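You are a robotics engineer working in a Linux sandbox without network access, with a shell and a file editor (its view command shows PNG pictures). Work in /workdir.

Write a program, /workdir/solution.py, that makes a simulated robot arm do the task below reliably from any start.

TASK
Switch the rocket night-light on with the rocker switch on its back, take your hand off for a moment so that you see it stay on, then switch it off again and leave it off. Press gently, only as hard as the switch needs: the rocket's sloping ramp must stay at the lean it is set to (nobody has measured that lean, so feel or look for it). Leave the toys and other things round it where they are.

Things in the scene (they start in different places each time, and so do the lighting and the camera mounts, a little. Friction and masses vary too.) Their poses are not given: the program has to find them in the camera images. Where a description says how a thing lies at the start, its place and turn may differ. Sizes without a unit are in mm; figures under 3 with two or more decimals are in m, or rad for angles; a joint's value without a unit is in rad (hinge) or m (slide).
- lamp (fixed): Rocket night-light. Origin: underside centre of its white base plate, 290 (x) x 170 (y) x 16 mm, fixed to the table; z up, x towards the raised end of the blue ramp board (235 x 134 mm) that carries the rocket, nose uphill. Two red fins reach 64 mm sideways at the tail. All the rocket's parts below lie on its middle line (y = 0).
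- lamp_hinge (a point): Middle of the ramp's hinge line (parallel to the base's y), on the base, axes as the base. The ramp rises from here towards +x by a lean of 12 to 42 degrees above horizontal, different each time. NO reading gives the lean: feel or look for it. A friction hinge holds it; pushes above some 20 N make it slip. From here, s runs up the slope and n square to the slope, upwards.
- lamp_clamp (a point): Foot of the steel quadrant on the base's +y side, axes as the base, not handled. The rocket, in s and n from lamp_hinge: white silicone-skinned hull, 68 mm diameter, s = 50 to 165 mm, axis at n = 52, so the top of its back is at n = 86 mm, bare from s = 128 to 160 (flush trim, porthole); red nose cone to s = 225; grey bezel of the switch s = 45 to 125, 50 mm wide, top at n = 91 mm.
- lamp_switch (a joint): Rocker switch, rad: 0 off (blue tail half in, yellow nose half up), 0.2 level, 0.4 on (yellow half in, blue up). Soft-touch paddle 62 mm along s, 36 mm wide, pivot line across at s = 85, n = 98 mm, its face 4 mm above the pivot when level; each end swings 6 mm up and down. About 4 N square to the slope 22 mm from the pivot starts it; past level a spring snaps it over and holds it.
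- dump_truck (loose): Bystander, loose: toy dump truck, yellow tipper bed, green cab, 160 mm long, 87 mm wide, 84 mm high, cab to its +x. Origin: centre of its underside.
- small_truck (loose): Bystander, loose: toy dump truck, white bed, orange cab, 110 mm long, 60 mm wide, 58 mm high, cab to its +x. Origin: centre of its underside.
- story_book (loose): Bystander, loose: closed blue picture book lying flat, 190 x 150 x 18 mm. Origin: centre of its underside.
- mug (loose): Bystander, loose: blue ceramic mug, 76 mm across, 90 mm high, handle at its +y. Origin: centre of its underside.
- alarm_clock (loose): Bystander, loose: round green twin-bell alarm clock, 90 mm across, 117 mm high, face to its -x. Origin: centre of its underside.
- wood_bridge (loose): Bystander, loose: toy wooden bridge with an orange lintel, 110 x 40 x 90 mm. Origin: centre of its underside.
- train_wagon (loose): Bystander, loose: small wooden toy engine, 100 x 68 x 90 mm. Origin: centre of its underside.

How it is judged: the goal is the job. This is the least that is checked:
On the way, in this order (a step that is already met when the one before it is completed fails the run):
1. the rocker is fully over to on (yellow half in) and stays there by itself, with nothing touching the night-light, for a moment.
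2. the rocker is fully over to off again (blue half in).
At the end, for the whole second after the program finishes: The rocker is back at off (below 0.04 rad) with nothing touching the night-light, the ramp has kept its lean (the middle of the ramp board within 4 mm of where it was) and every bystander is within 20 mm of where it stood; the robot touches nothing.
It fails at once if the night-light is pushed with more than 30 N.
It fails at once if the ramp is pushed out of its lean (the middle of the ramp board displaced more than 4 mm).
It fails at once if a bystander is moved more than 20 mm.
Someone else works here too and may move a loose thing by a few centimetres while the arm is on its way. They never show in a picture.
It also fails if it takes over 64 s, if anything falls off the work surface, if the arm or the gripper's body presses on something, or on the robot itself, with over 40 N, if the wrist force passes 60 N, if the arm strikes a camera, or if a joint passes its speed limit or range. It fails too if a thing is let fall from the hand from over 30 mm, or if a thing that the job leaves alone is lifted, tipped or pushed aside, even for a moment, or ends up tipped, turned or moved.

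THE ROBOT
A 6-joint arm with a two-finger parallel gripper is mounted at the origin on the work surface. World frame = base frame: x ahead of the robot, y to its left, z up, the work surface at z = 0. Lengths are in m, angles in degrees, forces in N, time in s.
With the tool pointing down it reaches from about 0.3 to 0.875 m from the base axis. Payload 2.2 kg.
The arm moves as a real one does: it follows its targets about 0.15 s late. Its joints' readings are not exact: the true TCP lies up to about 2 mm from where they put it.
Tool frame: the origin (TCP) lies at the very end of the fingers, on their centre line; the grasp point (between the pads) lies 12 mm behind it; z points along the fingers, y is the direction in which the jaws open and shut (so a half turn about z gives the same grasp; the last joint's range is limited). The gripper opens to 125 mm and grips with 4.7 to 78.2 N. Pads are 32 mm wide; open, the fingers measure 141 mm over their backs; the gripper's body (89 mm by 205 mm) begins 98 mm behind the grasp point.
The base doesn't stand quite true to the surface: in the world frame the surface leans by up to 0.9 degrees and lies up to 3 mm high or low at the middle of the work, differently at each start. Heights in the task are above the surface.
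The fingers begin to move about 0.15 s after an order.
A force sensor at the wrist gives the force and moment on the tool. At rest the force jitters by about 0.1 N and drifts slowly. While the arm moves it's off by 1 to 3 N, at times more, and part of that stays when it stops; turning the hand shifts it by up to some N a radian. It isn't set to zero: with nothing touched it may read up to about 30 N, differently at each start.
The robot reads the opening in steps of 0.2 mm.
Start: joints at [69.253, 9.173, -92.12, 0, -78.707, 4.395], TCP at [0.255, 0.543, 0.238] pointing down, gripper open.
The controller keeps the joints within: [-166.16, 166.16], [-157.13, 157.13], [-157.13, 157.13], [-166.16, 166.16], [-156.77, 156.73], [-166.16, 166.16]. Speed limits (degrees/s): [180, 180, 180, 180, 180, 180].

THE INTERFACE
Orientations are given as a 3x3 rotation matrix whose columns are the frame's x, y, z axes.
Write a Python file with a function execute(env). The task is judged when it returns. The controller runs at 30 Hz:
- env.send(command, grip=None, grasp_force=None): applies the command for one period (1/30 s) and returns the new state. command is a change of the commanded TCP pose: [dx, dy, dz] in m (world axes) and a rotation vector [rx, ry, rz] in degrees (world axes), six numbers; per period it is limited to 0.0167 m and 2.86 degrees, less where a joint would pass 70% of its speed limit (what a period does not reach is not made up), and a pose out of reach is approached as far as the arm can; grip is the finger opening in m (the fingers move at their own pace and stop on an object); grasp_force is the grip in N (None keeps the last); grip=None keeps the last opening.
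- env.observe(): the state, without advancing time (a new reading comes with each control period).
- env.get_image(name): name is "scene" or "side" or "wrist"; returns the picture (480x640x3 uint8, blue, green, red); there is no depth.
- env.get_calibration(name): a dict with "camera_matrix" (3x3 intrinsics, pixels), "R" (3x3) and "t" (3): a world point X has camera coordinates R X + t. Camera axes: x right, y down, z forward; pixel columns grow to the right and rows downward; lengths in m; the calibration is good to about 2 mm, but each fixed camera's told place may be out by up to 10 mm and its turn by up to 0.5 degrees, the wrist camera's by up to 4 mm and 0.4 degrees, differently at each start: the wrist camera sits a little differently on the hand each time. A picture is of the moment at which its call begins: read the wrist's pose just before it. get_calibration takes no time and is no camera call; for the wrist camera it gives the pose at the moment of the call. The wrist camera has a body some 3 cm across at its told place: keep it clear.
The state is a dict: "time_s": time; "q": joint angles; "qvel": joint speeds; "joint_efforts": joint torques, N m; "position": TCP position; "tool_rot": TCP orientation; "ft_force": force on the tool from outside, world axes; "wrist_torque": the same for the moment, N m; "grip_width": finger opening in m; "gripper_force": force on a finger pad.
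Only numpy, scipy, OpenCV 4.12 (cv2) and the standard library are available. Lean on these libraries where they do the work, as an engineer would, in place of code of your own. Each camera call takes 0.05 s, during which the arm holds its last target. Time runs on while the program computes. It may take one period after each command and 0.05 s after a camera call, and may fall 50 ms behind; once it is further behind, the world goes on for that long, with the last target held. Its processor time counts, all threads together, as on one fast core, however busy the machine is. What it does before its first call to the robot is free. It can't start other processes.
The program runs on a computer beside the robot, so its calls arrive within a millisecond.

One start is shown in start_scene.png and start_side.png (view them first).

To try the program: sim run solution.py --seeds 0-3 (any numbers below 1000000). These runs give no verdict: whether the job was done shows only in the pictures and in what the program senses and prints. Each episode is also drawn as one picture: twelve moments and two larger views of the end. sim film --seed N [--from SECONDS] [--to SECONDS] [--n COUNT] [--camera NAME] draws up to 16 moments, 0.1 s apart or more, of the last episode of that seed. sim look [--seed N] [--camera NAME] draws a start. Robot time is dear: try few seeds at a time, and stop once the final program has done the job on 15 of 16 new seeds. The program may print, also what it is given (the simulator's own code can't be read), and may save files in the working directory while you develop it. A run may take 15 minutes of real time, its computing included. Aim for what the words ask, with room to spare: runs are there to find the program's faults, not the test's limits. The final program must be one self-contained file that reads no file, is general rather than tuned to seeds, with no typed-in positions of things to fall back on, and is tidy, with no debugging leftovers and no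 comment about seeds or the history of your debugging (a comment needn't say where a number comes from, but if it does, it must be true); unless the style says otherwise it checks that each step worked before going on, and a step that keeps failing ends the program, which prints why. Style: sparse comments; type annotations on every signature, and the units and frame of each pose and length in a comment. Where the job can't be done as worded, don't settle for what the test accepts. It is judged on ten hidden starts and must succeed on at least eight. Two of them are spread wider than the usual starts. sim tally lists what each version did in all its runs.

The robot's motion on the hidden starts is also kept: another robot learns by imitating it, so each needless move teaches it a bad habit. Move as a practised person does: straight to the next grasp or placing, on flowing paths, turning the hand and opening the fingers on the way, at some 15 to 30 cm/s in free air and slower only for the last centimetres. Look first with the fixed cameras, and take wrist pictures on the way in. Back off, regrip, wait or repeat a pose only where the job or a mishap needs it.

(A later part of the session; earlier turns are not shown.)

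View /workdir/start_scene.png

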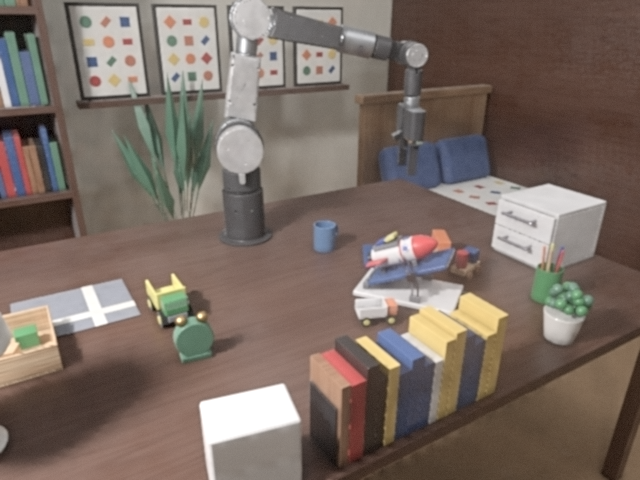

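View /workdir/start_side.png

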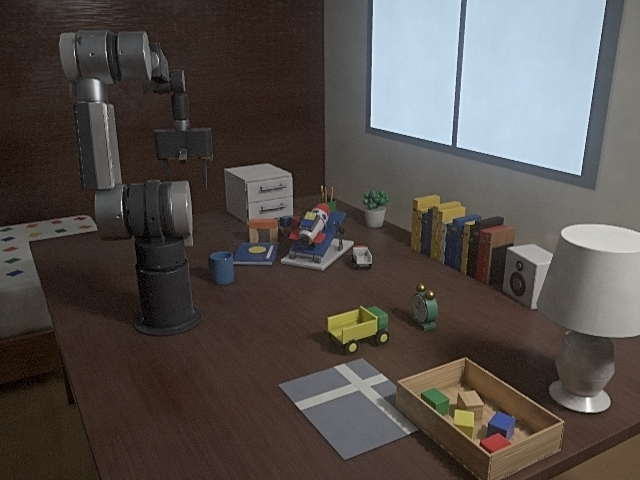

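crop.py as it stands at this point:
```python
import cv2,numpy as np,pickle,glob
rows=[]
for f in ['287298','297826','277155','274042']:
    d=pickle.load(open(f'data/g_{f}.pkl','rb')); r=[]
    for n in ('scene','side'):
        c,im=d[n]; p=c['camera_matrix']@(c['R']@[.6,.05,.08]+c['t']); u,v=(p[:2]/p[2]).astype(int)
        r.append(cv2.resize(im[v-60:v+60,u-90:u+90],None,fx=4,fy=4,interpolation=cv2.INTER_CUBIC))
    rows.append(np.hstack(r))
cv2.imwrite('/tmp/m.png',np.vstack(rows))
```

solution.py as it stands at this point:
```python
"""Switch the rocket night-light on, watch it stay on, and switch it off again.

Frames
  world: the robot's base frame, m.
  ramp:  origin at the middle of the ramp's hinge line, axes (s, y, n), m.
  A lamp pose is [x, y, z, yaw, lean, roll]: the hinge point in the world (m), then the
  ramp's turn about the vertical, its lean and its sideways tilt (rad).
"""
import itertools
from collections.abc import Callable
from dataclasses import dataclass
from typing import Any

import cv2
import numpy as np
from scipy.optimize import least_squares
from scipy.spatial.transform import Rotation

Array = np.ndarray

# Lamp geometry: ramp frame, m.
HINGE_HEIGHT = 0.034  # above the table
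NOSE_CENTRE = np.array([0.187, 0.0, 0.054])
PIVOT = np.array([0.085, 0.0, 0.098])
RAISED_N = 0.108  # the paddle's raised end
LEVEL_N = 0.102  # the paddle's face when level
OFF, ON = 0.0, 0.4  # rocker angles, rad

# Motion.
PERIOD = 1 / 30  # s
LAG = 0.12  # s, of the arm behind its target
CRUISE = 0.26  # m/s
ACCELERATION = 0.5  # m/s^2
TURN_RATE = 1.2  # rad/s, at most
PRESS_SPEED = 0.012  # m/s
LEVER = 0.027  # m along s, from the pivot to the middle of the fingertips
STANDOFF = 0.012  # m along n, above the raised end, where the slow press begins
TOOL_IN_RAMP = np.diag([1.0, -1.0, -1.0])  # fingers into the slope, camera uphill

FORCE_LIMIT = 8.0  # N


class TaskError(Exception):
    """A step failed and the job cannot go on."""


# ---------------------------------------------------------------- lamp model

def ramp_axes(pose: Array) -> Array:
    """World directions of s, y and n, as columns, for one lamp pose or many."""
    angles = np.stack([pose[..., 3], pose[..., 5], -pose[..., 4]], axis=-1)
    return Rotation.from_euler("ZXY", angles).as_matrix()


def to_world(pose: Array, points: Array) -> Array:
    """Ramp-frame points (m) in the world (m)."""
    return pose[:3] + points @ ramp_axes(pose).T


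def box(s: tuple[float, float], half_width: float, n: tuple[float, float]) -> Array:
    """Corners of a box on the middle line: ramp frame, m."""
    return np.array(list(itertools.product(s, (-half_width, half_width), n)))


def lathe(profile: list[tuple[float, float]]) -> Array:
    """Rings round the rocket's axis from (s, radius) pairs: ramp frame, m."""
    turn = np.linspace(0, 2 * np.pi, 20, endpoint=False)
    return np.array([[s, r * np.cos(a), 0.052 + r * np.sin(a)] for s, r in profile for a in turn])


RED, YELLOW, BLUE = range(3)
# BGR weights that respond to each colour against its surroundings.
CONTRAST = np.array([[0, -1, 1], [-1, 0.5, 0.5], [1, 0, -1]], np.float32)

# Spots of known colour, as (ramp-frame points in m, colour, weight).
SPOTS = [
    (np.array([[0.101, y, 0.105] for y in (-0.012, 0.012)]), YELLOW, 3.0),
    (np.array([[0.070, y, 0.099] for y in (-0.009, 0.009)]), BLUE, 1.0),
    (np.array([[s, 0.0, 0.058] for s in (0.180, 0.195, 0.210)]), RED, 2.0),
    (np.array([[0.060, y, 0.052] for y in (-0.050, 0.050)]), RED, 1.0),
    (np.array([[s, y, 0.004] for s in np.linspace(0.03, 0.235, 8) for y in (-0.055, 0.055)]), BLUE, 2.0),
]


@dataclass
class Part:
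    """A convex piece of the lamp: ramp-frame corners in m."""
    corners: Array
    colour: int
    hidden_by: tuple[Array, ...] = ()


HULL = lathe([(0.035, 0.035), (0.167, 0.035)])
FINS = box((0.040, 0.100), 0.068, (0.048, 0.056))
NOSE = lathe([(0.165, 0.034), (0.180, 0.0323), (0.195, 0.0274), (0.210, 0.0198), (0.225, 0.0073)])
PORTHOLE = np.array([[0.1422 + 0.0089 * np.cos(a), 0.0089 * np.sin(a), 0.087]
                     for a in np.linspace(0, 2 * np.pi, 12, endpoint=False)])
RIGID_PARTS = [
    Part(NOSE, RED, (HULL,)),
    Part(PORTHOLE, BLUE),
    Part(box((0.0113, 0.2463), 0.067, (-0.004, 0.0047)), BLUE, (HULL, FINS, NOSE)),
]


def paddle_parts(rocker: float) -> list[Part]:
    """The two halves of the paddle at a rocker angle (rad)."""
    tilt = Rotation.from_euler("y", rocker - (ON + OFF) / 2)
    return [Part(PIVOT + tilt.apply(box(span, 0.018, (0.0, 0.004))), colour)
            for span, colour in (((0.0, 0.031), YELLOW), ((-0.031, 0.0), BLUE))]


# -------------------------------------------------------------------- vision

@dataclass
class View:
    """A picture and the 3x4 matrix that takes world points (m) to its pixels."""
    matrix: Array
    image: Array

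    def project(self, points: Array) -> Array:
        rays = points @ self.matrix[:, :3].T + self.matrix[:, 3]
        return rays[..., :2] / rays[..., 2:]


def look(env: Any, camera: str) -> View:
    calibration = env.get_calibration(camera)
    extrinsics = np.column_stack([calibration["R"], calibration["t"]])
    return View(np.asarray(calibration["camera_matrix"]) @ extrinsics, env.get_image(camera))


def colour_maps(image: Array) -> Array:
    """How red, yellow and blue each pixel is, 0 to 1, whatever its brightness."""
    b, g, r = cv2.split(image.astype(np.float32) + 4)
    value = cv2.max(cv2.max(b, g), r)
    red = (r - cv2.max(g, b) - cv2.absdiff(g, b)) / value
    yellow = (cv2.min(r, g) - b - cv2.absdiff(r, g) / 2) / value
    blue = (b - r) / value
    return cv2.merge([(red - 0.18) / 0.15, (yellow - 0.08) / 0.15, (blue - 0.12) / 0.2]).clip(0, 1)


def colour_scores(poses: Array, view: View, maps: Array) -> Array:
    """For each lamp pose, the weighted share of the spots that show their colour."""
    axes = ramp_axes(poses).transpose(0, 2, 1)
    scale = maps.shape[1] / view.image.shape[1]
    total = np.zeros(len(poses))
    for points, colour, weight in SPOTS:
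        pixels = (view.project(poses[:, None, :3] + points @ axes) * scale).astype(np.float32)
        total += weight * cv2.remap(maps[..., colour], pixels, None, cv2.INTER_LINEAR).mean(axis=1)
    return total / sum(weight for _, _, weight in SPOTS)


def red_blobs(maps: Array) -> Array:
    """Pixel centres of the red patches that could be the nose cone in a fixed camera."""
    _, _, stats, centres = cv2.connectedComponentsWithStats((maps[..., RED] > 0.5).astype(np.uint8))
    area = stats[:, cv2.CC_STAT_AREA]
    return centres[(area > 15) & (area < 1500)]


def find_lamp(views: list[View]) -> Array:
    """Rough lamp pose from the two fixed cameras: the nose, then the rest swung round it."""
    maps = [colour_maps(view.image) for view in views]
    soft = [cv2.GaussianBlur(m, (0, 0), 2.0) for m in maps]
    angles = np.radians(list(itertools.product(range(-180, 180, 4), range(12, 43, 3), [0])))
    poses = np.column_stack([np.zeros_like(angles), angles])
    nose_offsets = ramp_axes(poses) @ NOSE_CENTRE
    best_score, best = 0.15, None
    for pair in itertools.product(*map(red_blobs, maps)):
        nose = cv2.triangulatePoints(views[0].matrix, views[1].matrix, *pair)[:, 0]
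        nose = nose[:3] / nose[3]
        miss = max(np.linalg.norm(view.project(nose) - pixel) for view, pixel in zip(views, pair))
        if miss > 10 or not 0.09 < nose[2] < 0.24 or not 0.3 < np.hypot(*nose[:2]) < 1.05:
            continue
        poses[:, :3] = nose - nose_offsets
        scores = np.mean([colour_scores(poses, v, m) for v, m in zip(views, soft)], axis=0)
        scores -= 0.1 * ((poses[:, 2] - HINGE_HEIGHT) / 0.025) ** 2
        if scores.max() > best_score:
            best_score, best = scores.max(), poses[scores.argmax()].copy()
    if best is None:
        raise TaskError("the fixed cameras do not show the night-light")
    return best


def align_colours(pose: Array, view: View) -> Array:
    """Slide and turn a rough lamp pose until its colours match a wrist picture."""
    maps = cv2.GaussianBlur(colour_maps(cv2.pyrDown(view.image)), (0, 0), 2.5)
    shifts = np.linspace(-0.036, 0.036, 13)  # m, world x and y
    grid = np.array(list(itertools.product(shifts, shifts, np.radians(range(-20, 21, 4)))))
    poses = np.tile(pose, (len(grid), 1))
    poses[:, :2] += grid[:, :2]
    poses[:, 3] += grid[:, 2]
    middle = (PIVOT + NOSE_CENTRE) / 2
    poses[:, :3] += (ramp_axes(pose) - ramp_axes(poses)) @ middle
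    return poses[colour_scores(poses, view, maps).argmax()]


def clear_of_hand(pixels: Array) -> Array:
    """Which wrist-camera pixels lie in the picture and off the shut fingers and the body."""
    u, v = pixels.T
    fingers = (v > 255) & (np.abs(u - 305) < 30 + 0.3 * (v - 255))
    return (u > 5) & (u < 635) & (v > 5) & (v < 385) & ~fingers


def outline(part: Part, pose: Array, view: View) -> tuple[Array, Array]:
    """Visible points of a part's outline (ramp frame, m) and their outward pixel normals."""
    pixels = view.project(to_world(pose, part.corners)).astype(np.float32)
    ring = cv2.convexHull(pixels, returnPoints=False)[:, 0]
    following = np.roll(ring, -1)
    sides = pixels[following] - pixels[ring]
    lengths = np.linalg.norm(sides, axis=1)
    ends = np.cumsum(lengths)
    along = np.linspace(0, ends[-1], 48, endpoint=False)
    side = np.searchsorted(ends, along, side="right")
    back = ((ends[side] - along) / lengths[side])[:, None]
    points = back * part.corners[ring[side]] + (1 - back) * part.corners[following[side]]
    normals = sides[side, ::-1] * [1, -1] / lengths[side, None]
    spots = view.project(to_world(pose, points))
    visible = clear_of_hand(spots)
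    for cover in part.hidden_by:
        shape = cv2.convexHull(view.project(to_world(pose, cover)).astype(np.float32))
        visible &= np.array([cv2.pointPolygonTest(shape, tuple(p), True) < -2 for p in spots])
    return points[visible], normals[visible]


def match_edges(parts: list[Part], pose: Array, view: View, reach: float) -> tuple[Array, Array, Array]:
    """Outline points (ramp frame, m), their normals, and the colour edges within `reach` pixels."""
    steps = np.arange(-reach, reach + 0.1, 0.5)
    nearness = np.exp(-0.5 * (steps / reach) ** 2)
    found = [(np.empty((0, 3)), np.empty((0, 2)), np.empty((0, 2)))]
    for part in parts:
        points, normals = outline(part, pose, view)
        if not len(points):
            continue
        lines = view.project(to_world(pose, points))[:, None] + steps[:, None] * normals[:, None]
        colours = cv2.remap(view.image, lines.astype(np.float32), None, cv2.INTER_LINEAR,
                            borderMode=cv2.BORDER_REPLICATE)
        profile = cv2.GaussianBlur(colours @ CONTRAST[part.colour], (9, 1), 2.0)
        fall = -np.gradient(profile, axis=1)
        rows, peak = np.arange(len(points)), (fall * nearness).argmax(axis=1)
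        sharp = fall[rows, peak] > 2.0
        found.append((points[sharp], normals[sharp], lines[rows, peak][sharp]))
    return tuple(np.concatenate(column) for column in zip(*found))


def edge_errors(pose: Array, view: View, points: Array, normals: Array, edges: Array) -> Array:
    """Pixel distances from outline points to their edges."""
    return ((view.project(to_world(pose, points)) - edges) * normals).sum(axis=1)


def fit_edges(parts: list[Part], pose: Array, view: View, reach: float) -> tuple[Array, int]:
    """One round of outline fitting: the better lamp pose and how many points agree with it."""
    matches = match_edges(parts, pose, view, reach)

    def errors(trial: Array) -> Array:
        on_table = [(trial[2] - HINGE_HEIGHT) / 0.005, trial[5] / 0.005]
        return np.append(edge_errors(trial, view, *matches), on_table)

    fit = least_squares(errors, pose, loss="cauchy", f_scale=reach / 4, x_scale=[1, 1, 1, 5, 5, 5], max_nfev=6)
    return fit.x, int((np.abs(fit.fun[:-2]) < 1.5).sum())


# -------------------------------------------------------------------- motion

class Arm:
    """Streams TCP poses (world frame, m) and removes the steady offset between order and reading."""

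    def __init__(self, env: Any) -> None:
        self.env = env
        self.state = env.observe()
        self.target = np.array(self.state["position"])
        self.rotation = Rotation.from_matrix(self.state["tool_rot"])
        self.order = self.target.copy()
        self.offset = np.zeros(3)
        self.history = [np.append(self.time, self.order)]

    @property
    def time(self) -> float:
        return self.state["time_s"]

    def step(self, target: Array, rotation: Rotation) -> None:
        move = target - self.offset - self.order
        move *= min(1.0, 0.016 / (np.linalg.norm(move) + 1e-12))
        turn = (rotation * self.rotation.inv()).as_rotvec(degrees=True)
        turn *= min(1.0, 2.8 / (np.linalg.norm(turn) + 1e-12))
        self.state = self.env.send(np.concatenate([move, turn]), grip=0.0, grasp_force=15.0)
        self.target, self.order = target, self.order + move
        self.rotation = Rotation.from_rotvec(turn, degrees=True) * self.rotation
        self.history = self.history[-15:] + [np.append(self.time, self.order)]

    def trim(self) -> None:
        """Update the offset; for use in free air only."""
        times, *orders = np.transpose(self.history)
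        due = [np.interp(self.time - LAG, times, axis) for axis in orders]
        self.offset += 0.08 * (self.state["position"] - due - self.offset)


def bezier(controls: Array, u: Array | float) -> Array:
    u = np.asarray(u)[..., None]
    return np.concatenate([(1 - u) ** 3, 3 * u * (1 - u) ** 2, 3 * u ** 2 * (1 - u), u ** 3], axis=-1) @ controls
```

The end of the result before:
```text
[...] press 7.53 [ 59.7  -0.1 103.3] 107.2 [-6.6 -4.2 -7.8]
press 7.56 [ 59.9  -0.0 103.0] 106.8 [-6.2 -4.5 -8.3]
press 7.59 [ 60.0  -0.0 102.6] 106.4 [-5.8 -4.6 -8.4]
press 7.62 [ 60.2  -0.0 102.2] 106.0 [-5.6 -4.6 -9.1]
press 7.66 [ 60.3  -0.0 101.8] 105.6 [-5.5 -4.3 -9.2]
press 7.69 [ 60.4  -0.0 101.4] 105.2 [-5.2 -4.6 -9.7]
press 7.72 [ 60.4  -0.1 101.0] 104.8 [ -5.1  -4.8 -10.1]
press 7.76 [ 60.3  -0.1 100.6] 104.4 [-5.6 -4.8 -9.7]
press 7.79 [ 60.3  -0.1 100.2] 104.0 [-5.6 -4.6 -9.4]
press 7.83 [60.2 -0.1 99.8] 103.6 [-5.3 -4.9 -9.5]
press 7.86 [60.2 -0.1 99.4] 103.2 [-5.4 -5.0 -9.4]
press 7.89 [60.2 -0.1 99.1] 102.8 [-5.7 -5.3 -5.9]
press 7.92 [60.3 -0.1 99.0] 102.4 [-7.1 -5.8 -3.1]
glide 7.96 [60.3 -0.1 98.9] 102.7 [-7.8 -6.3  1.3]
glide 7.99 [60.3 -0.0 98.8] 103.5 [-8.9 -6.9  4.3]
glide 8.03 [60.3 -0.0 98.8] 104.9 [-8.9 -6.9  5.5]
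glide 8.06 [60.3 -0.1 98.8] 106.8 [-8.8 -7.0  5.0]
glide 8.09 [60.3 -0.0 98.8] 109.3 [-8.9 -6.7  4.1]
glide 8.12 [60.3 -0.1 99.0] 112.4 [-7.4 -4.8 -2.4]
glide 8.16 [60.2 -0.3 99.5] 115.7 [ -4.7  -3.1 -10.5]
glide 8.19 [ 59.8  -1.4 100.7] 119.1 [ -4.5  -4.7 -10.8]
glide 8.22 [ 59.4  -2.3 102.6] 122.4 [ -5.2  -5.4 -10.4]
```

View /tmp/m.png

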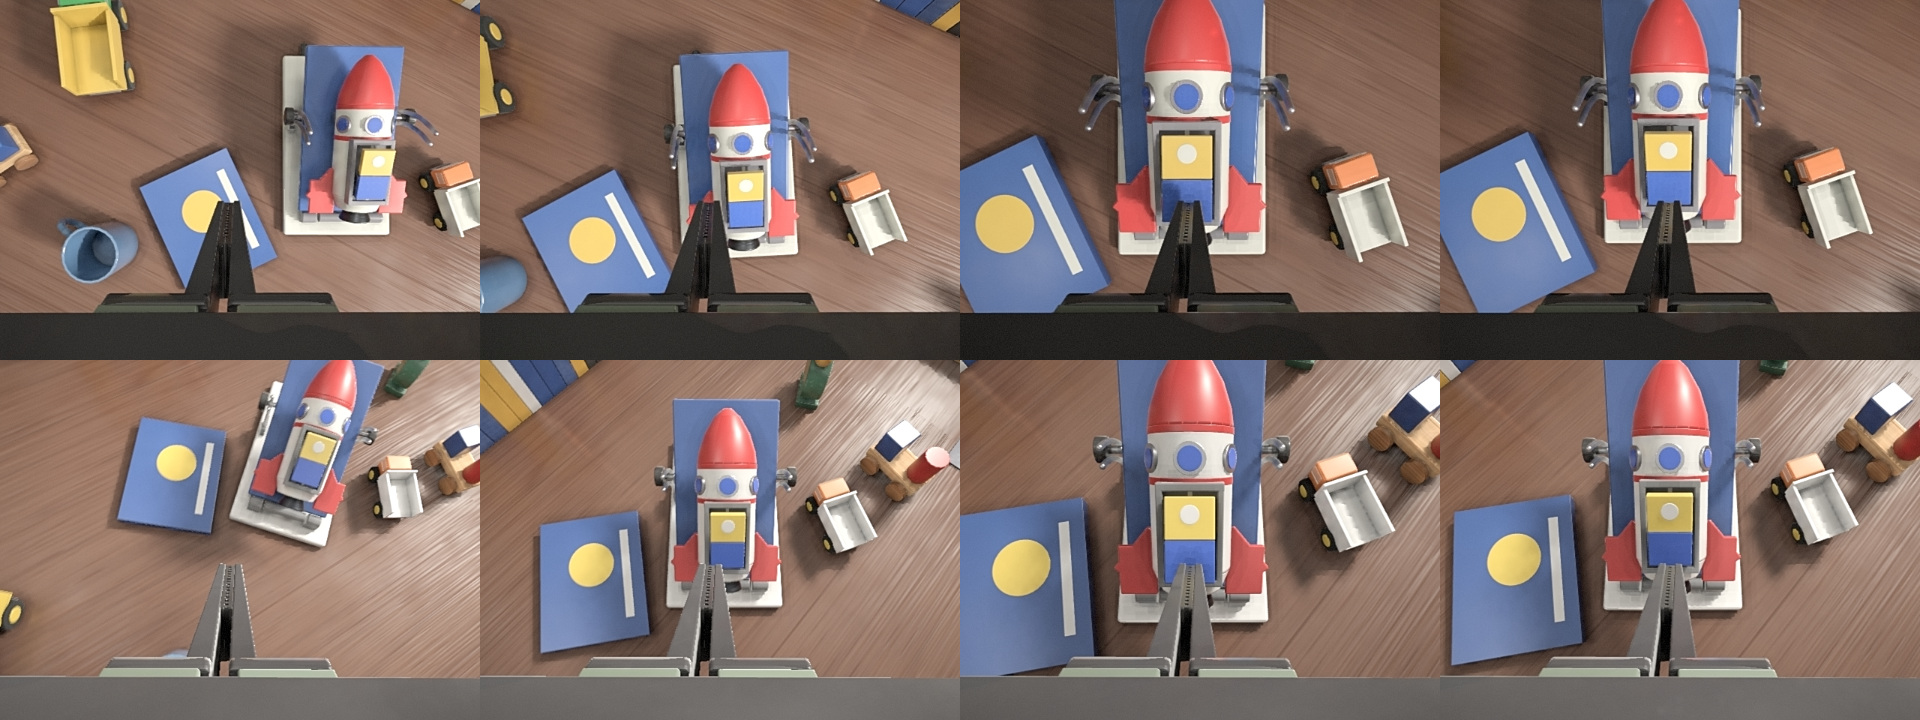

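```bash
cd /workdir; cat > t2.py <<'E'
import pickle,glob,time,numpy as np
from head import *
np.set_printoptions(precision=2,suppress=True,linewidth=160)
S=[]
for f in sorted(glob.glob('data/e_*')):
    L=pickle.load(open(f,'rb'))['log']; t=np.array([s['time_s'] for s,_,_ in L]); p=np.array([s['position'] for s,_,_ in L]); c=np.array([c for _,c,_ in L]); S+=[s for s,_,_ in L]
    print([(lag,round(float((p-np.array([np.interp(t-lag,t,a) for a in c.T]).T)[20:].std(0).max()*1000),2)) for lag in (.1,.12,.13,.14,.15,.16,.18)])
p=np.array([s['position'] for s in S]); z=np.array([s['tool_rot'][:,2] for s in S]); q=np.radians([s['q'] for s in S])
def dist(x,p,z):
    w=p-x[0]*z; return np.hypot(np.hypot(w[...,0],w[...,1]),w[...,2]-x[1])
r=least_squares(lambda x:dist(x,p,z)-np.sqrt(x[2]+x[3]*np.cos(q[:,2])),[.3,.3,.4,.4]); print(r.x*1000,abs(r.fun).max()); x=r.x
for hx in (.40,.43,.46,.5):
  for lean in (30,42):
    ps=np.array([hx,0,.034,0,np.radians(lean),0]); print(hx,lean,[np.degrees(np.arccos((dist(x,to_world(ps,np.array(g)),-ramp_axes(ps)[:,2])**2-x[2])/x[3])).round(1) for g in ([.114,0,.22],[.114,0,.12],[.056,0,.1],[.056,0,.16])])
for f in sorted(glob.glob('data/p_*')):
    d=pickle.load(open(f,'rb'))
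    for m,im in d['shots']:
        v=View(m,im); o=[]
        for a in (OFF,.2,ON):
            x=d['pose']
            for r in (8,4): x,n=fit_edges(RIGID_PARTS+paddle_parts(a),x,v,r)
            e=edge_errors(x,v,*match_edges(paddle_parts(a),x,v,5)); o.append(np.minimum(abs(e),3).mean())
        print(np.array(o))
E
python3 t2.py; python3 -c "
import pickle,glob,cv2,numpy as np
cv2.imwrite('/tmp/m.png',np.hstack([cv2.resize(im[100:300,240:370],None,fx=3.5,fy=3.5,interpolation=cv2.INTER_CUBIC) for f in sorted(glob.glob('data/p_*')) for _,im in pickle.load(open(f,'rb'))['shots'][2:]]))"
```

View /tmp/m.png

```text
[(0.1, 3.98), (0.12, 1.81), (0.13, 1.34), (0.14, 1.14), (0.15, 2.09), (0.16, 3.18), (0.18, 5.43)]
[(0.1, 4.7), (0.12, 2.69), (0.13, 1.76), (0.14, 1.61), (0.15, 1.62), (0.16, 2.18), (0.18, 4.14)]
[(0.1, 4.19), (0.12, 1.94), (0.13, 1.4), (0.14, 1.34), (0.15, 2.13), (0.16, 3.24), (0.18, 5.56)]
[305.29 182.54 511.41 397.23] 0.018820847663593376
0.4 30 [np.float64(144.6), np.float64(152.7), np.float64(nan), np.float64(165.8)]
0.4 42 [np.float64(171.1), np.float64(nan), np.float64(nan), np.float64(nan)]
0.43 30 [np.float64(141.0), np.float64(147.5), np.float64(164.2), np.float64(159.1)]
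0.43 42 [np.float64(164.9), np.float64(nan), np.float64(nan), np.float64(nan)]
0.46 30 [np.float64(137.3), np.float64(142.5), np.float64(156.7), np.float64(153.5)]
0.46 42 [np.float64(159.8), np.float64(165.3), np.float64(nan), np.float64(nan)]
0.5 30 [np.float64(132.1), np.float64(136.0), np.float64(148.5), np.float64(146.7)]
0.5 42 [np.float64(153.6), np.float64(155.6), np.float64(nan), np.float64(nan)]
[0.54 0.82 1.31]
[0.51 0.9  1.04]
[1.01 0.39 0.11]
[0.45 0.58 0.57]
[0.3  0.34 0.71]
[0.6  0.47 0.51]
[0.93 0.4  0.06]
[0.64 0.37 0.26]
/workdir/t2.py:14: RuntimeWarning: invalid value encountered in arccos
  ps=np.array([hx,0,.034,0,np.radians(lean),0]); print(hx,lean,[np.degrees(np.arccos((dist(x,to_world(ps,np.array(g)),-ramp_axes(ps)[:,2])**2-x[2])/x[3])).round(1) for g in ([.114,0,.22],[.114,0,.12],[.056,0,.1],[.056,0,.16])])
```

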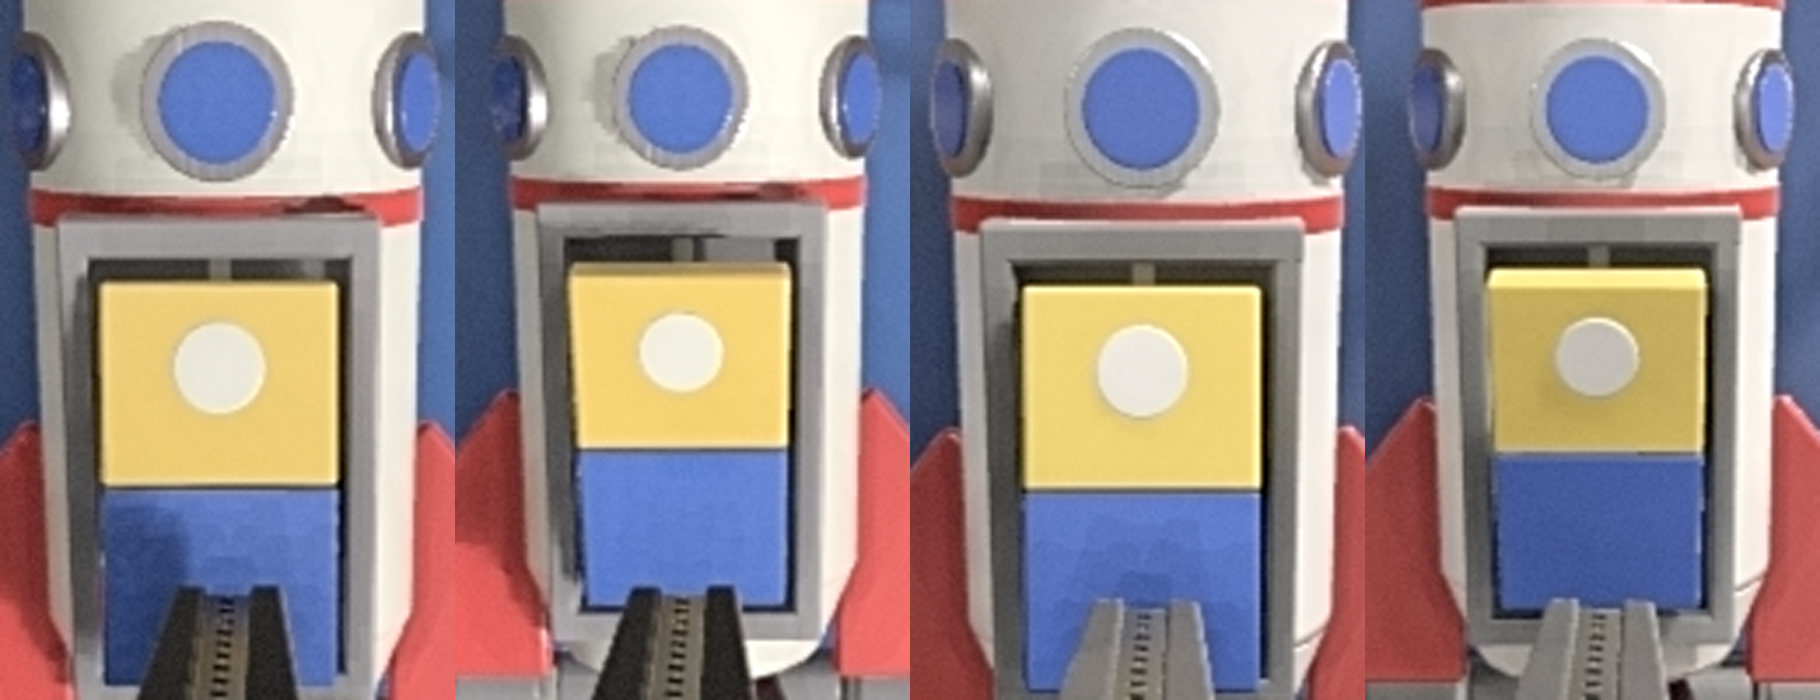

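```bash
cd /workdir; cat > kin.py <<'E'
import pickle,glob,numpy as np,itertools
from head import *
np.set_printoptions(precision=1,suppress=True,linewidth=160)
S=[l[0] for f in glob.glob('data/e_*') for l in pickle.load(open(f,'rb'))['log']]+[l[1] for f in glob.glob('data/p_*') for l in pickle.load(open(f,'rb'))['log']]
p=np.array([s['position'] for s in S]); R=np.array([s['tool_rot'] for s in S]); q=np.radians([s['q'] for s in S])
def chain(q,sg):
    M=np.eye(3); out=[]
    for i,(a,s) in enumerate(zip('zyyzyz',sg)): M=M@Rotation.from_euler(a,s*q[...,i]).as_matrix(); out.append(M)
    return out
sg=min(itertools.product([1],[1],[-1],[1,-1],[-1],[1,-1]),key=lambda sg:(chain(q,sg)[-1].transpose(0,2,1)@R).std(0).max())
C=chain(q,sg); E=(C[-1].transpose(0,2,1)@R).mean(0)
A=np.concatenate(C,2).reshape(-1,18); L=np.linalg.lstsq(A,p.ravel(),rcond=1e-6)[0]
def ik(P,Rt):
    def f(q):
        c=chain(q,sg); return np.r_[np.concatenate(c,1)@L-P,Rotation.from_matrix(c[-1]@E@Rt.T).as_rotvec()*.3]
    return np.degrees(least_squares(f,np.radians([0,-30,-130,0,-50,0])).x)
if __name__=='__main__':
  print(sg,L.reshape(6,3)*1000,abs(A@L-p.ravel()).max())
  for hx,yaw in ((.40,0),(.44,0),(.48,0),(.46,45),(.46,-45)):
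    for lean in (30,42):
      ps=np.array([hx,0,.034,np.radians(yaw),np.radians(lean),0]); print(hx,yaw,lean,*[ik(to_world(ps,np.array(g)),ramp_axes(ps)@TOOL_IN_RAMP) for g in ([.114,0,.22],[.056,0,.1],[.056,0,.16])])
E
python3 kin.py
cat > t3.py <<'E'
import pickle,glob,numpy as np,head
from head import *
np.set_printoptions(precision=2,suppress=True,linewidth=160)
def pp(rocker,T,gap):
    tilt = Rotation.from_euler("y", rocker - .2); out=[]
    for side,colour in ((1,YELLOW),(-1,BLUE)):
        c=np.array([[side*s,y,n] for s,n in ((gap,.004),(.031,.004),(.031,.004-T)) for y in (-.018,.018)])
        out.append(Part(PIVOT+tilt.apply(c),colour))
    return out
for T,gap in ((.004,0),(.006,0),(.008,0),(.006,.0003),(.008,.0003),(.01,.0003)):
  print(T,gap); res=[]
  for f in sorted(glob.glob('data/p_*')):
    d=pickle.load(open(f,'rb'))
    for m,im in d['shots']:
        v=View(m,im); o=[]
        for a in (OFF,ON):
            x=d['pose']
            for r in (8,4): x,n=fit_edges(RIGID_PARTS+pp(a,T,gap),x,v,r)
            e=edge_errors(x,v,*match_edges(pp(a,T,gap),x,v,5)); o.append(np.minimum(abs(e),3).mean())
        res.append(o)
  print(np.array(res).T)
E
python3 t3.py
```

```text
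(1, 1, -1, 1, -1, 1) [[  0.    5.3 339.6]
 [ -0.    5.3 404.1]
 [ -0.    5.3 272.2]
 [  0.  -30.9 272.2]
 [  0.  -30.9 196.7]
 [  0.    0.  196.7]] 1.3877787807814457e-15
0.4 0 30 [  13.7  -60.4 -142.5   -7.3  -68.8   14.6] [  13.   -58.4 -155.9   -8.   -53.5   16.1] [  15.3  -68.5 -153.8   -8.3  -65.8   16.7]
0.4 0 42 [  33.9  -99.2 -159.3  -22.1  -83.6   29.1] [  23.1 -144.3 -184.4  -15.5  -99.9   14.9] [  32.1 -186.2 -191.2  -29.5 -133.7    3.7]
0.44 0 30 [  11.3  -51.4 -138.9   -6.3  -63.2   12.7] [  10.8  -46.1 -150.8   -7.5  -46.    14.6] [  12.4  -56.5 -149.6   -7.3  -57.7   14.7]
0.44 0 42 [  22.4  -85.5 -156.3  -15.8  -70.2   22.5] [  16.9  -80.6 -168.8  -14.3  -52.    21.7] [  23.  -100.4 -168.8  -15.9  -72.6   22.4]
0.48 0 30 [   9.7  -43.1 -135.    -5.6  -58.5   11.3] [   9.3  -35.8 -145.7   -7.1  -40.7   13.5] [  10.4  -46.1 -145.1   -6.6  -51.5   13.2]
0.48 0 42 [  16.7  -72.8 -152.9  -12.9  -59.8   19.2] [  13.2  -59.3 -162.4  -14.9  -36.6   22. ] [  17.   -78.6 -163.5  -13.8  -55.2   20.7]
0.46 45 30 [ -18.7  -29.2 -123.5   27.9  -73.4  -68.9] [ -17.6  -21.7 -132.7   31.5  -58.3  -76.9] [ -22.   -27.2 -130.7   30.   -66.9  -76.7]
0.46 45 42 [ -39.8  -31.1 -129.4   42.5  -80.4  -91.7] [ -34.   -20.7 -136.7   47.   -63.8 -100.6] [ -40.6  -25.7 -135.    44.3  -72.9 -100.1]
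0.46 -45 30 [  31.4  -29.2 -129.9  -30.4  -74.    83.6] [  29.4  -21.7 -139.8  -34.5  -58.2   92.1] [  34.5  -27.2 -137.5  -32.2  -67.3   91.6]
0.46 -45 42 [  50.3  -31.1 -138.1  -42.4  -80.9  105.4] [  42.9  -20.7 -146.4  -48.6  -63.1  114.4] [  50.6  -25.7 -144.1  -44.2  -72.8  113.6]
0.004 0
[[0.45 0.15 0.41 0.09 0.31 0.34 0.34 0.22]
 [1.26 1.01 0.03 0.61 0.78 0.5  0.08 0.28]]
0.006 0
[[0.38 0.24 0.31 0.25 0.26 0.19 0.45 0.16]
 [1.27 1.01 0.03 0.61 0.82 0.5  0.08 0.28]]
0.008 0
[[0.41 0.41 0.44 0.39 0.23 0.14 0.48 0.23]
 [1.22 1.03 0.03 0.61 0.85 0.5  0.08 0.28]]
0.006 0.0003
[[0.46 0.31 0.46 0.3  0.35 0.33 0.47 0.28]
 [1.3  1.07 0.21 0.6  0.81 0.54 0.24 0.35]]
0.008 0.0003
[[0.47 0.46 0.44 0.45 0.29 0.22 0.52 0.24]
 [1.26 1.07 0.21 0.6  0.86 0.54 0.24 0.35]]
0.01 0.0003
[[0.57 0.51 0.6  0.53 0.29 0.33 0.61 0.41]
 [1.24 1.04 0.21 0.6  0.92 0.54 0.24 0.35]]
```

```bash
cd /workdir; python3 - <<'E'
s=open('head.py').read()
def rep(a,b):
    global s
    assert s.count(a)==1,a
    s=s.replace(a,b)
rep("from collections.abc import Callable\n","from collections.abc import Generator\n")
a=s.index("RAISED_N"); b=s.index("class TaskError")
s=s[:a]+'''RAISED_N = 0.108  # the paddle's raised end
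SNAP_TRAVEL = 0.0062  # of the paddle's end, from raised to level
OFF, ON = 0.0, 0.4  # rocker angles, rad

# The arm: m.
SHOULDER = np.array([0.0, 0.0, 0.34])  # world
HAND_LENGTH = 0.393  # wrist centre to TCP
WRIST_ROOM = 0.33  # least shoulder-to-wrist distance, to keep the elbow off its limit
TIP_HALF_WIDTH = 0.015  # along the tool's x

# Motion.
PERIOD = 1 / 30  # s
LAG = 0.14  # s, of the arm behind its target
CRUISE = 0.26  # m/s
ACCELERATION = 0.5  # m/s^2
TURN_RATE = 0.9  # rad/s, mean
PRESS_SPEED = 0.012  # m/s
WATCH_TIME = 0.7  # s, hand off with the light on

# Fingertip heights: n in the ramp frame, m.
READY_N = RAISED_N + 0.012
CLEAR_N = RAISED_N + 0.035
DEEPEST_N = RAISED_N - 0.016

# Forces along n: N.
TOUCH_FORCE = 1.5
SLACK_FORCE = 0.6
FORCE_LIMIT = 8.0

MIN_AGREEING = 90  # outline points, for a fit to be believed
ATTEMPTS = 3


'''+s[b:]
a=s.index("    tilt = Rotation.from_euler(\"y\", rocker"); b=s.index("# -------------------------------------------------------------------- vision")
s=s[:a]+'''    tilt = Rotation.from_euler("y", rocker - (ON + OFF) / 2)
    # Face and end wall of the yellow half: m from the pivot, with the paddle level.
    half = np.array([[s, y, n] for s, n in ((0.0, 0.004), (0.031, 0.004), (0.031, -0.002))
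                     for y in (-0.018, 0.018)])
    return [Part(PIVOT + tilt.apply(half), YELLOW), Part(PIVOT + tilt.apply(half * [-1, 1, 1]), BLUE)]


'''+s[b:]
rep("reach + 0.1, 0.5)","reach + 0.1, 0.25)")
rep("(9, 1), 2.0)","(21, 1), 4.0)")
rep("fall[rows, peak] > 2.0","fall[rows, peak] > 1.0")
rep("# -------------------------------------------------------------------- motion",'''def refine(pose: Array, view: View, rough: bool) -> Generator[None, None, Array | None]:
    """Fit the lamp to a wrist picture, yielding between slices so that the arm can keep moving."""
    if rough:
        pose = align_colours(pose, view)
    for reach in (20, 12, 8, 4) if rough else (8, 4):
        yield
        pose, agreeing = fit_edges(RIGID_PARTS + paddle_parts(OFF), pose, view, reach)
    return pose if agreeing >= MIN_AGREEING else None


def misfit(pose: Array, view: View, rocker: float) -> float:
    """Mean pixel error of the lamp's best-fitting outline with the rocker at a given angle (rad)."""
    parts = RIGID_PARTS + paddle_parts(rocker)
    for reach in (8, 4):
        pose, _ = fit_edges(parts, pose, view, reach)
    errors = edge_errors(pose, view, *match_edges(parts, pose, view, 4))
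    if len(errors) < MIN_AGREEING:
        raise TaskError("the wrist camera cannot make out the rocker")
    return float(np.minimum(np.abs(errors), 2.0).mean())


def read_rocker(pose: Array, view: View) -> float:
    """OFF or ON, whichever explains a wrist picture better."""
    return min((OFF, ON), key=lambda rocker: misfit(pose, view, rocker))


# -------------------------------------------------------------------- motion''')
rep('''    def trim(self)''','''    def hold(self, seconds: float) -> None:
        for _ in range(round(seconds / PERIOD)):
            self.step(self.target, self.rotation)
            self.trim()

    def trim(self)''')
rep('''    u = np.asarray(u)[..., None]''','''    """Points of the cubic curve with four control points (world, m)."""
    u = np.asarray(u)[..., None]''')
s+='''

def timetable(controls: Array, end_speed: float, top_speed: float = CRUISE) -> tuple[Array, Array, Array]:
    """Times (s), curve parameters and distances left (m) along a curve begun from rest; speeds in m/s."""
    u = np.linspace(0, 1, 200)
    steps = np.linalg.norm(np.diff(bezier(controls, u), axis=0), axis=1)
    done = np.append(0, np.cumsum(steps))
    left = done[-1] - done
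    speed = np.sqrt(np.minimum(2 * ACCELERATION * done, end_speed ** 2 + 2 * ACCELERATION * left))
    speed = np.minimum(speed, top_speed)
    return np.append(0, np.cumsum(2 * steps / (speed[:-1] + speed[1:]))), u, left


def hand_tilt(pose: Array) -> float:
    """How much more upright than square to the slope (rad) the hand must be to spare the elbow."""
    tilts = np.linspace(0, pose[4], 20)
    blue_end = PIVOT - [0.035, 0, 0]
    wrists = blue_end + HAND_LENGTH * np.column_stack([np.sin(tilts), 0 * tilts, np.cos(tilts)])
    room = np.linalg.norm(to_world(pose, wrists) - SHOULDER, axis=1)
    return float(np.interp(WRIST_ROOM, np.maximum.accumulate(room), tilts))


def press_pose(pose: Array, rocker: float, n: float) -> tuple[Array, Rotation]:
    """TCP pose (world, m) over the half that sets the rocker to ON or OFF, fingertips at height n (m).

    The shut fingertips cover the outer part of that half and overhang its end, so that they
    push with a long lever and leave the paddle room to snap away from them.
    """
    tilt = hand_tilt(pose)
    tool = Rotation.from_euler("y", tilt).as_matrix() @ np.diag([1.0, -1.0, -1.0])
    if rocker == ON:
        tcp = np.array([PIVOT[0] + 0.017 + TIP_HALF_WIDTH, 0.0, n])
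    else:
        # A tilted hand meets the blue half with the tips' uphill edge alone.
        lever = np.interp(tilt, (0.0, 0.2), (0.017, 0.021))
        tcp = np.array([PIVOT[0] - lever, 0.0, n]) - TIP_HALF_WIDTH * tool[:, 0]
    return to_world(pose, tcp), Rotation.from_matrix(ramp_axes(pose) @ tool)


# ---------------------------------------------------------------------- task

def fly_in(arm: Arm, pose: Array) -> Array:
    """Swing over to the yellow half in one arc, steering by wrist pictures; returns the lamp pose."""
    start, start_rotation, start_time = arm.target, arm.rotation, arm.time

    def path(lamp: Array) -> tuple[Array, Rotation]:
        goal, rotation = press_pose(lamp, ON, READY_N)
        above = goal + 0.22 * ramp_axes(lamp)[:, 2]
        return np.array([start, (2 * start + above) / 3, above, goal]), rotation * start_rotation.inv()

    controls, turn = path(pose)
    length = timetable(controls, PRESS_SPEED)[2][0]
    times, us, lefts = timetable(controls, PRESS_SPEED, min(CRUISE, length * TURN_RATE / turn.magnitude()))
    picture_marks = [0.23, 0.10]  # m of path left
    job, seen = None, False
    blend, steered = pose.copy(), pose.copy()
    while arm.time - start_time < times[-1]:
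        t = arm.time - start_time + PERIOD
        blend += 0.3 * (pose - blend)
        steered += 0.3 * (blend - steered)
        controls, turn = path(steered)
        share = min(1.0, t / (0.85 * times[-1]))
        arm.step(bezier(controls, np.interp(t, times, us)),
                 turn ** (share ** 2 * (3 - 2 * share)) * start_rotation)
        arm.trim()

        left = np.interp(t, times, lefts)
        if left < 0.04 and not seen:
            raise TaskError("the wrist camera does not find the night-light")
        if job is None and picture_marks and left < picture_marks[0]:
            job = refine(pose, look(arm.env, "wrist"), rough=not seen)
        if job is not None:
            try:
                next(job)
            except StopIteration as finished:
                job = None
                if finished.value is not None or seen:
                    picture_marks.pop(0)
                if finished.value is not None:
                    pose, seen = finished.value, True
    return pose


def hop(arm: Arm, pose: Array, goal: Array) -> None:
    """Lift square to the slope and arc over to a TCP position (world, m)."""
    normal = ramp_axes(pose)[:, 2]
    span = goal - arm.target
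    rise = span @ normal
    across = np.linalg.norm(span - rise * normal)
    controls = np.array([arm.target, arm.target + (rise / 2 + 0.4 * across) * normal,
                         goal + (0.4 * across - rise / 4) * normal, goal])
    times, us, _ = timetable(controls, 0.0, 0.15)
    start_time = arm.time
    while arm.time - start_time < times[-1]:
        arm.step(bezier(controls, np.interp(arm.time - start_time + PERIOD, times, us)), arm.rotation)


def press(arm: Arm, pose: Array, rocker: float, follow_through: float) -> None:
    """Push square to the slope until the rocker gives way, then `follow_through` (m) further."""
    normal = ramp_axes(pose)[:, 2]
    n, end_n = READY_N, DEEPEST_N
    free_readings = [arm.state["ft_force"] @ normal]
    touched_at, peak, snapped = None, 0.0, False
    while n > end_n:
        n -= PRESS_SPEED * PERIOD
        arm.step(*press_pose(pose, rocker, n))
        reading, height = arm.state["ft_force"] @ normal, arm.state["position"] @ normal
        force = reading - np.median(free_readings[-12:])
        if force > (2 * TOUCH_FORCE if snapped else FORCE_LIMIT):
            return
        if touched_at is None:
            if force > TOUCH_FORCE and len(free_readings) > 5:
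                touched_at, peak = height, force
            else:
                free_readings.append(reading)
                arm.trim()
        elif not snapped:
            peak, travel = max(peak, force), touched_at - height
            slack = force < max(SLACK_FORCE, 0.15 * peak)
            if slack and travel < 0.0015:  # too short to have been the switch
                touched_at = None
            elif slack or travel > SNAP_TRAVEL:
                snapped, end_n = True, n - follow_through


def set_rocker(arm: Arm, pose: Array, rocker: float, rest: Array, pause: float) -> None:
    """Press the rocker over, withdraw to `rest` (world, m) and look after `pause` (s) that it stayed."""
    for attempt in range(ATTEMPTS):
        if attempt:
            hop(arm, pose, press_pose(pose, rocker, READY_N)[0])
        press(arm, pose, rocker, 0.0003 + 0.001 * attempt)
        hop(arm, pose, rest)
        arm.hold(pause)
        if read_rocker(pose, look(arm.env, "wrist")) == rocker:
            return
    raise TaskError(f"the rocker did not stay {'on' if rocker == ON else 'off'} after {ATTEMPTS} presses")


def execute(env: Any) -> None:
    try:
        pose = find_lamp([look(env, "scene"), look(env, "side")])
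        arm = Arm(env)
        pose = fly_in(arm, pose)
        set_rocker(arm, pose, ON, press_pose(pose, OFF, READY_N)[0], WATCH_TIME)
        set_rocker(arm, pose, OFF, press_pose(pose, OFF, CLEAR_N)[0], LAG)
    except TaskError as error:
        print(f"Stopped: {error}.")
    else:
        print("The night-light was seen on, and is off again.")
'''
open('solution.py','w').write(s)
E
cat > wrap.txt <<'E'


_execute=execute; _LOG=[]; _SH=[]; _EV=[]
def _wrap(name):
    f=globals()[name]
    def g(*a,**k):
        i=len(_LOG); r=f(*a,**k); _EV.append((name,i,len(_LOG),r if name in('fly_in','find_lamp','misfit','read_rocker','fit_edges') else None))
        if name=='look': _SH.append((a[1],r.matrix,r.image))
        return r
    globals()[name]=g
for _n in ('look','find_lamp','fly_in','press','hop','misfit','read_rocker','fit_edges'): _wrap(_n)
_step=Arm.step
def _s(self,t,r): _step(self,t,r); _LOG.append((self.state,t))
Arm.step=_s
def execute(env):
    import pickle
    np.set_printoptions(precision=1,suppress=True,linewidth=160)
    _execute(env)
    f='data/r_%d.pkl'%int(abs(env.get_calibration('scene')['t'][0])*1e6)
    pickle.dump(dict(log=_LOG,shots=_SH,ev=_EV),open(f,'wb'))
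    E=lambda n:[e for e in _EV if e[0]==n]
    c=E('find_lamp')[0][3]; x=E('fly_in')[0][3]; A=ramp_axes(x)
    print(f,'lamp',x[:3]*1000,np.degrees(x[3:]),'tilt %.0f'%np.degrees(hand_tilt(x)),'coarse err',(to_world(c,PIVOT)-to_world(x,PIVOT))*1000,np.degrees(c-x)[3:5])
    print('agree',[e[3][1] for e in E('fit_edges')],'misfit',[round(e[3],2) for e in E('misfit')],'q3 %.0f'%min(s['q'][2] for s,_ in _LOG))
    for _,i,j,_ in E('press'):
        F=np.array([s['ft_force']@A[:,2] for s,_ in _LOG[i:j+9]]); F-=np.median(F[5:12]); P=np.array([(s['position']-x[:3])@A*1000 for s,_ in _LOG[i:j+9]])
        k=np.argmax(F>1.5); print(' press: touch',P[k],'err',(_LOG[i+k][0]['position']-_LOG[i+k][1])@A*1000,'depth %.1f'%(P[k,2]-P[:,2].min()),'F',' '.join('%.1f'%v for v in F[k:]))
E
cat > dev.sh <<'E'
cat solution.py wrap.txt > dev.py; sim run dev.py --seeds $1 | grep -v 'drawn\|printed'
E
cat > t3.py <<'E'
import pickle,glob,numpy as np
from solution import *
for f in sorted(glob.glob('data/p_*')):
    d=pickle.load(open(f,'rb'))
    print([[round(misfit(d['pose'],View(m,im),a),2) for a in (OFF,ON)] for m,im in d['shots']])
E
python3 t3.py; bash dev.sh 0-1
```

```text
[[0.28, 0.69], [0.21, 0.53], [0.45, 0.17], [0.27, 0.48]]
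[[0.26, 0.5], [0.22, 0.32], [0.47, 0.2], [0.25, 0.33]]
seed 0: ran (10.64 s, 0.11 s of it while the program computed)
  peaks (forces smoothed over 0.04 s; joint_speed as a share of its limit): {'wrist_N': 3.41, 'joint_speed': 0.3}
    The night-light was seen on, and is off again.
    data/r_287298.pkl lamp [573.1 -62.   35.5] [-6.3 35.7  0.6] tilt 0 coarse err [ -6.8 -12.    5.8] [2.3 0.3]
    agree [182, 194, 194, 202, 200, 201, 142, 155, 154, 157, 161, 161, 160, 160] misfit [0.53, 0.2, 0.33, 0.39] q3 -143
     press: touch [117.1  -0.1 107.8] err [ 0.1 -0.1  1. ] depth 7.1 F 3.0 3.3 3.2 3.2 3.1 2.9 3.1 2.7 2.6 2.5 1.7 1.6 0.3 0.3 -0.4 -0.2 -0.4 -0.6 -0.5 -1.1 -1.5 -0.3 -0.2
     press: touch [ 53.3  -0.3 107. ] err [ 0.3 -0.3  1.8] depth 7.0 F 2.8 3.6 3.3 3.1 3.1 3.0 2.3 2.1 2.2 1.8 1.6 1.0 0.8 0.4 -0.1 -0.2 -0.3 -0.6 -1.1 -0.5 -1.3 -1.8 -1.6 -1.9 -1.5
seed 1: ran (10.58 s, 0.12 s of it while the program computed)
  peaks (forces smoothed over 0.04 s; joint_speed as a share of its limit): {'wrist_N': 3.58, 'joint_speed': 0.34}
    The night-light was seen on, and is off again.
    data/r_297826.pkl lamp [473.8 -42.4  35.2] [ 8.  28.2  0.2] tilt 0 coarse err [ 7.1 -4.6 -7.7] [-4.   4.8]
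    agree [193, 208, 205, 210, 201, 201, 148, 156, 153, 157, 163, 164, 161, 162] misfit [0.44, 0.19, 0.21, 0.41] q3 -142
     press: touch [117.    0.1 107.1] err [-0.   0.1  1.1] depth 7.5 F 2.8 3.6 3.3 3.2 3.3 3.2 3.1 3.0 2.9 2.6 2.7 2.8 2.3 1.8 1.2 0.6 0.5 0.6 0.2 0.1 -0.2 -0.1 -0.2 -0.8 -1.1
     press: touch [ 53.    0.2 106.1] err [-0.   0.2  1.7] depth 6.4 F 2.5 4.0 3.6 3.0 2.8 3.0 3.0 3.3 2.5 2.4 1.6 1.0 0.6 0.6 0.5 -0.3 -0.5 -0.2 -0.8 -1.2 -1.4 -1.2 -1.3
2 run
```

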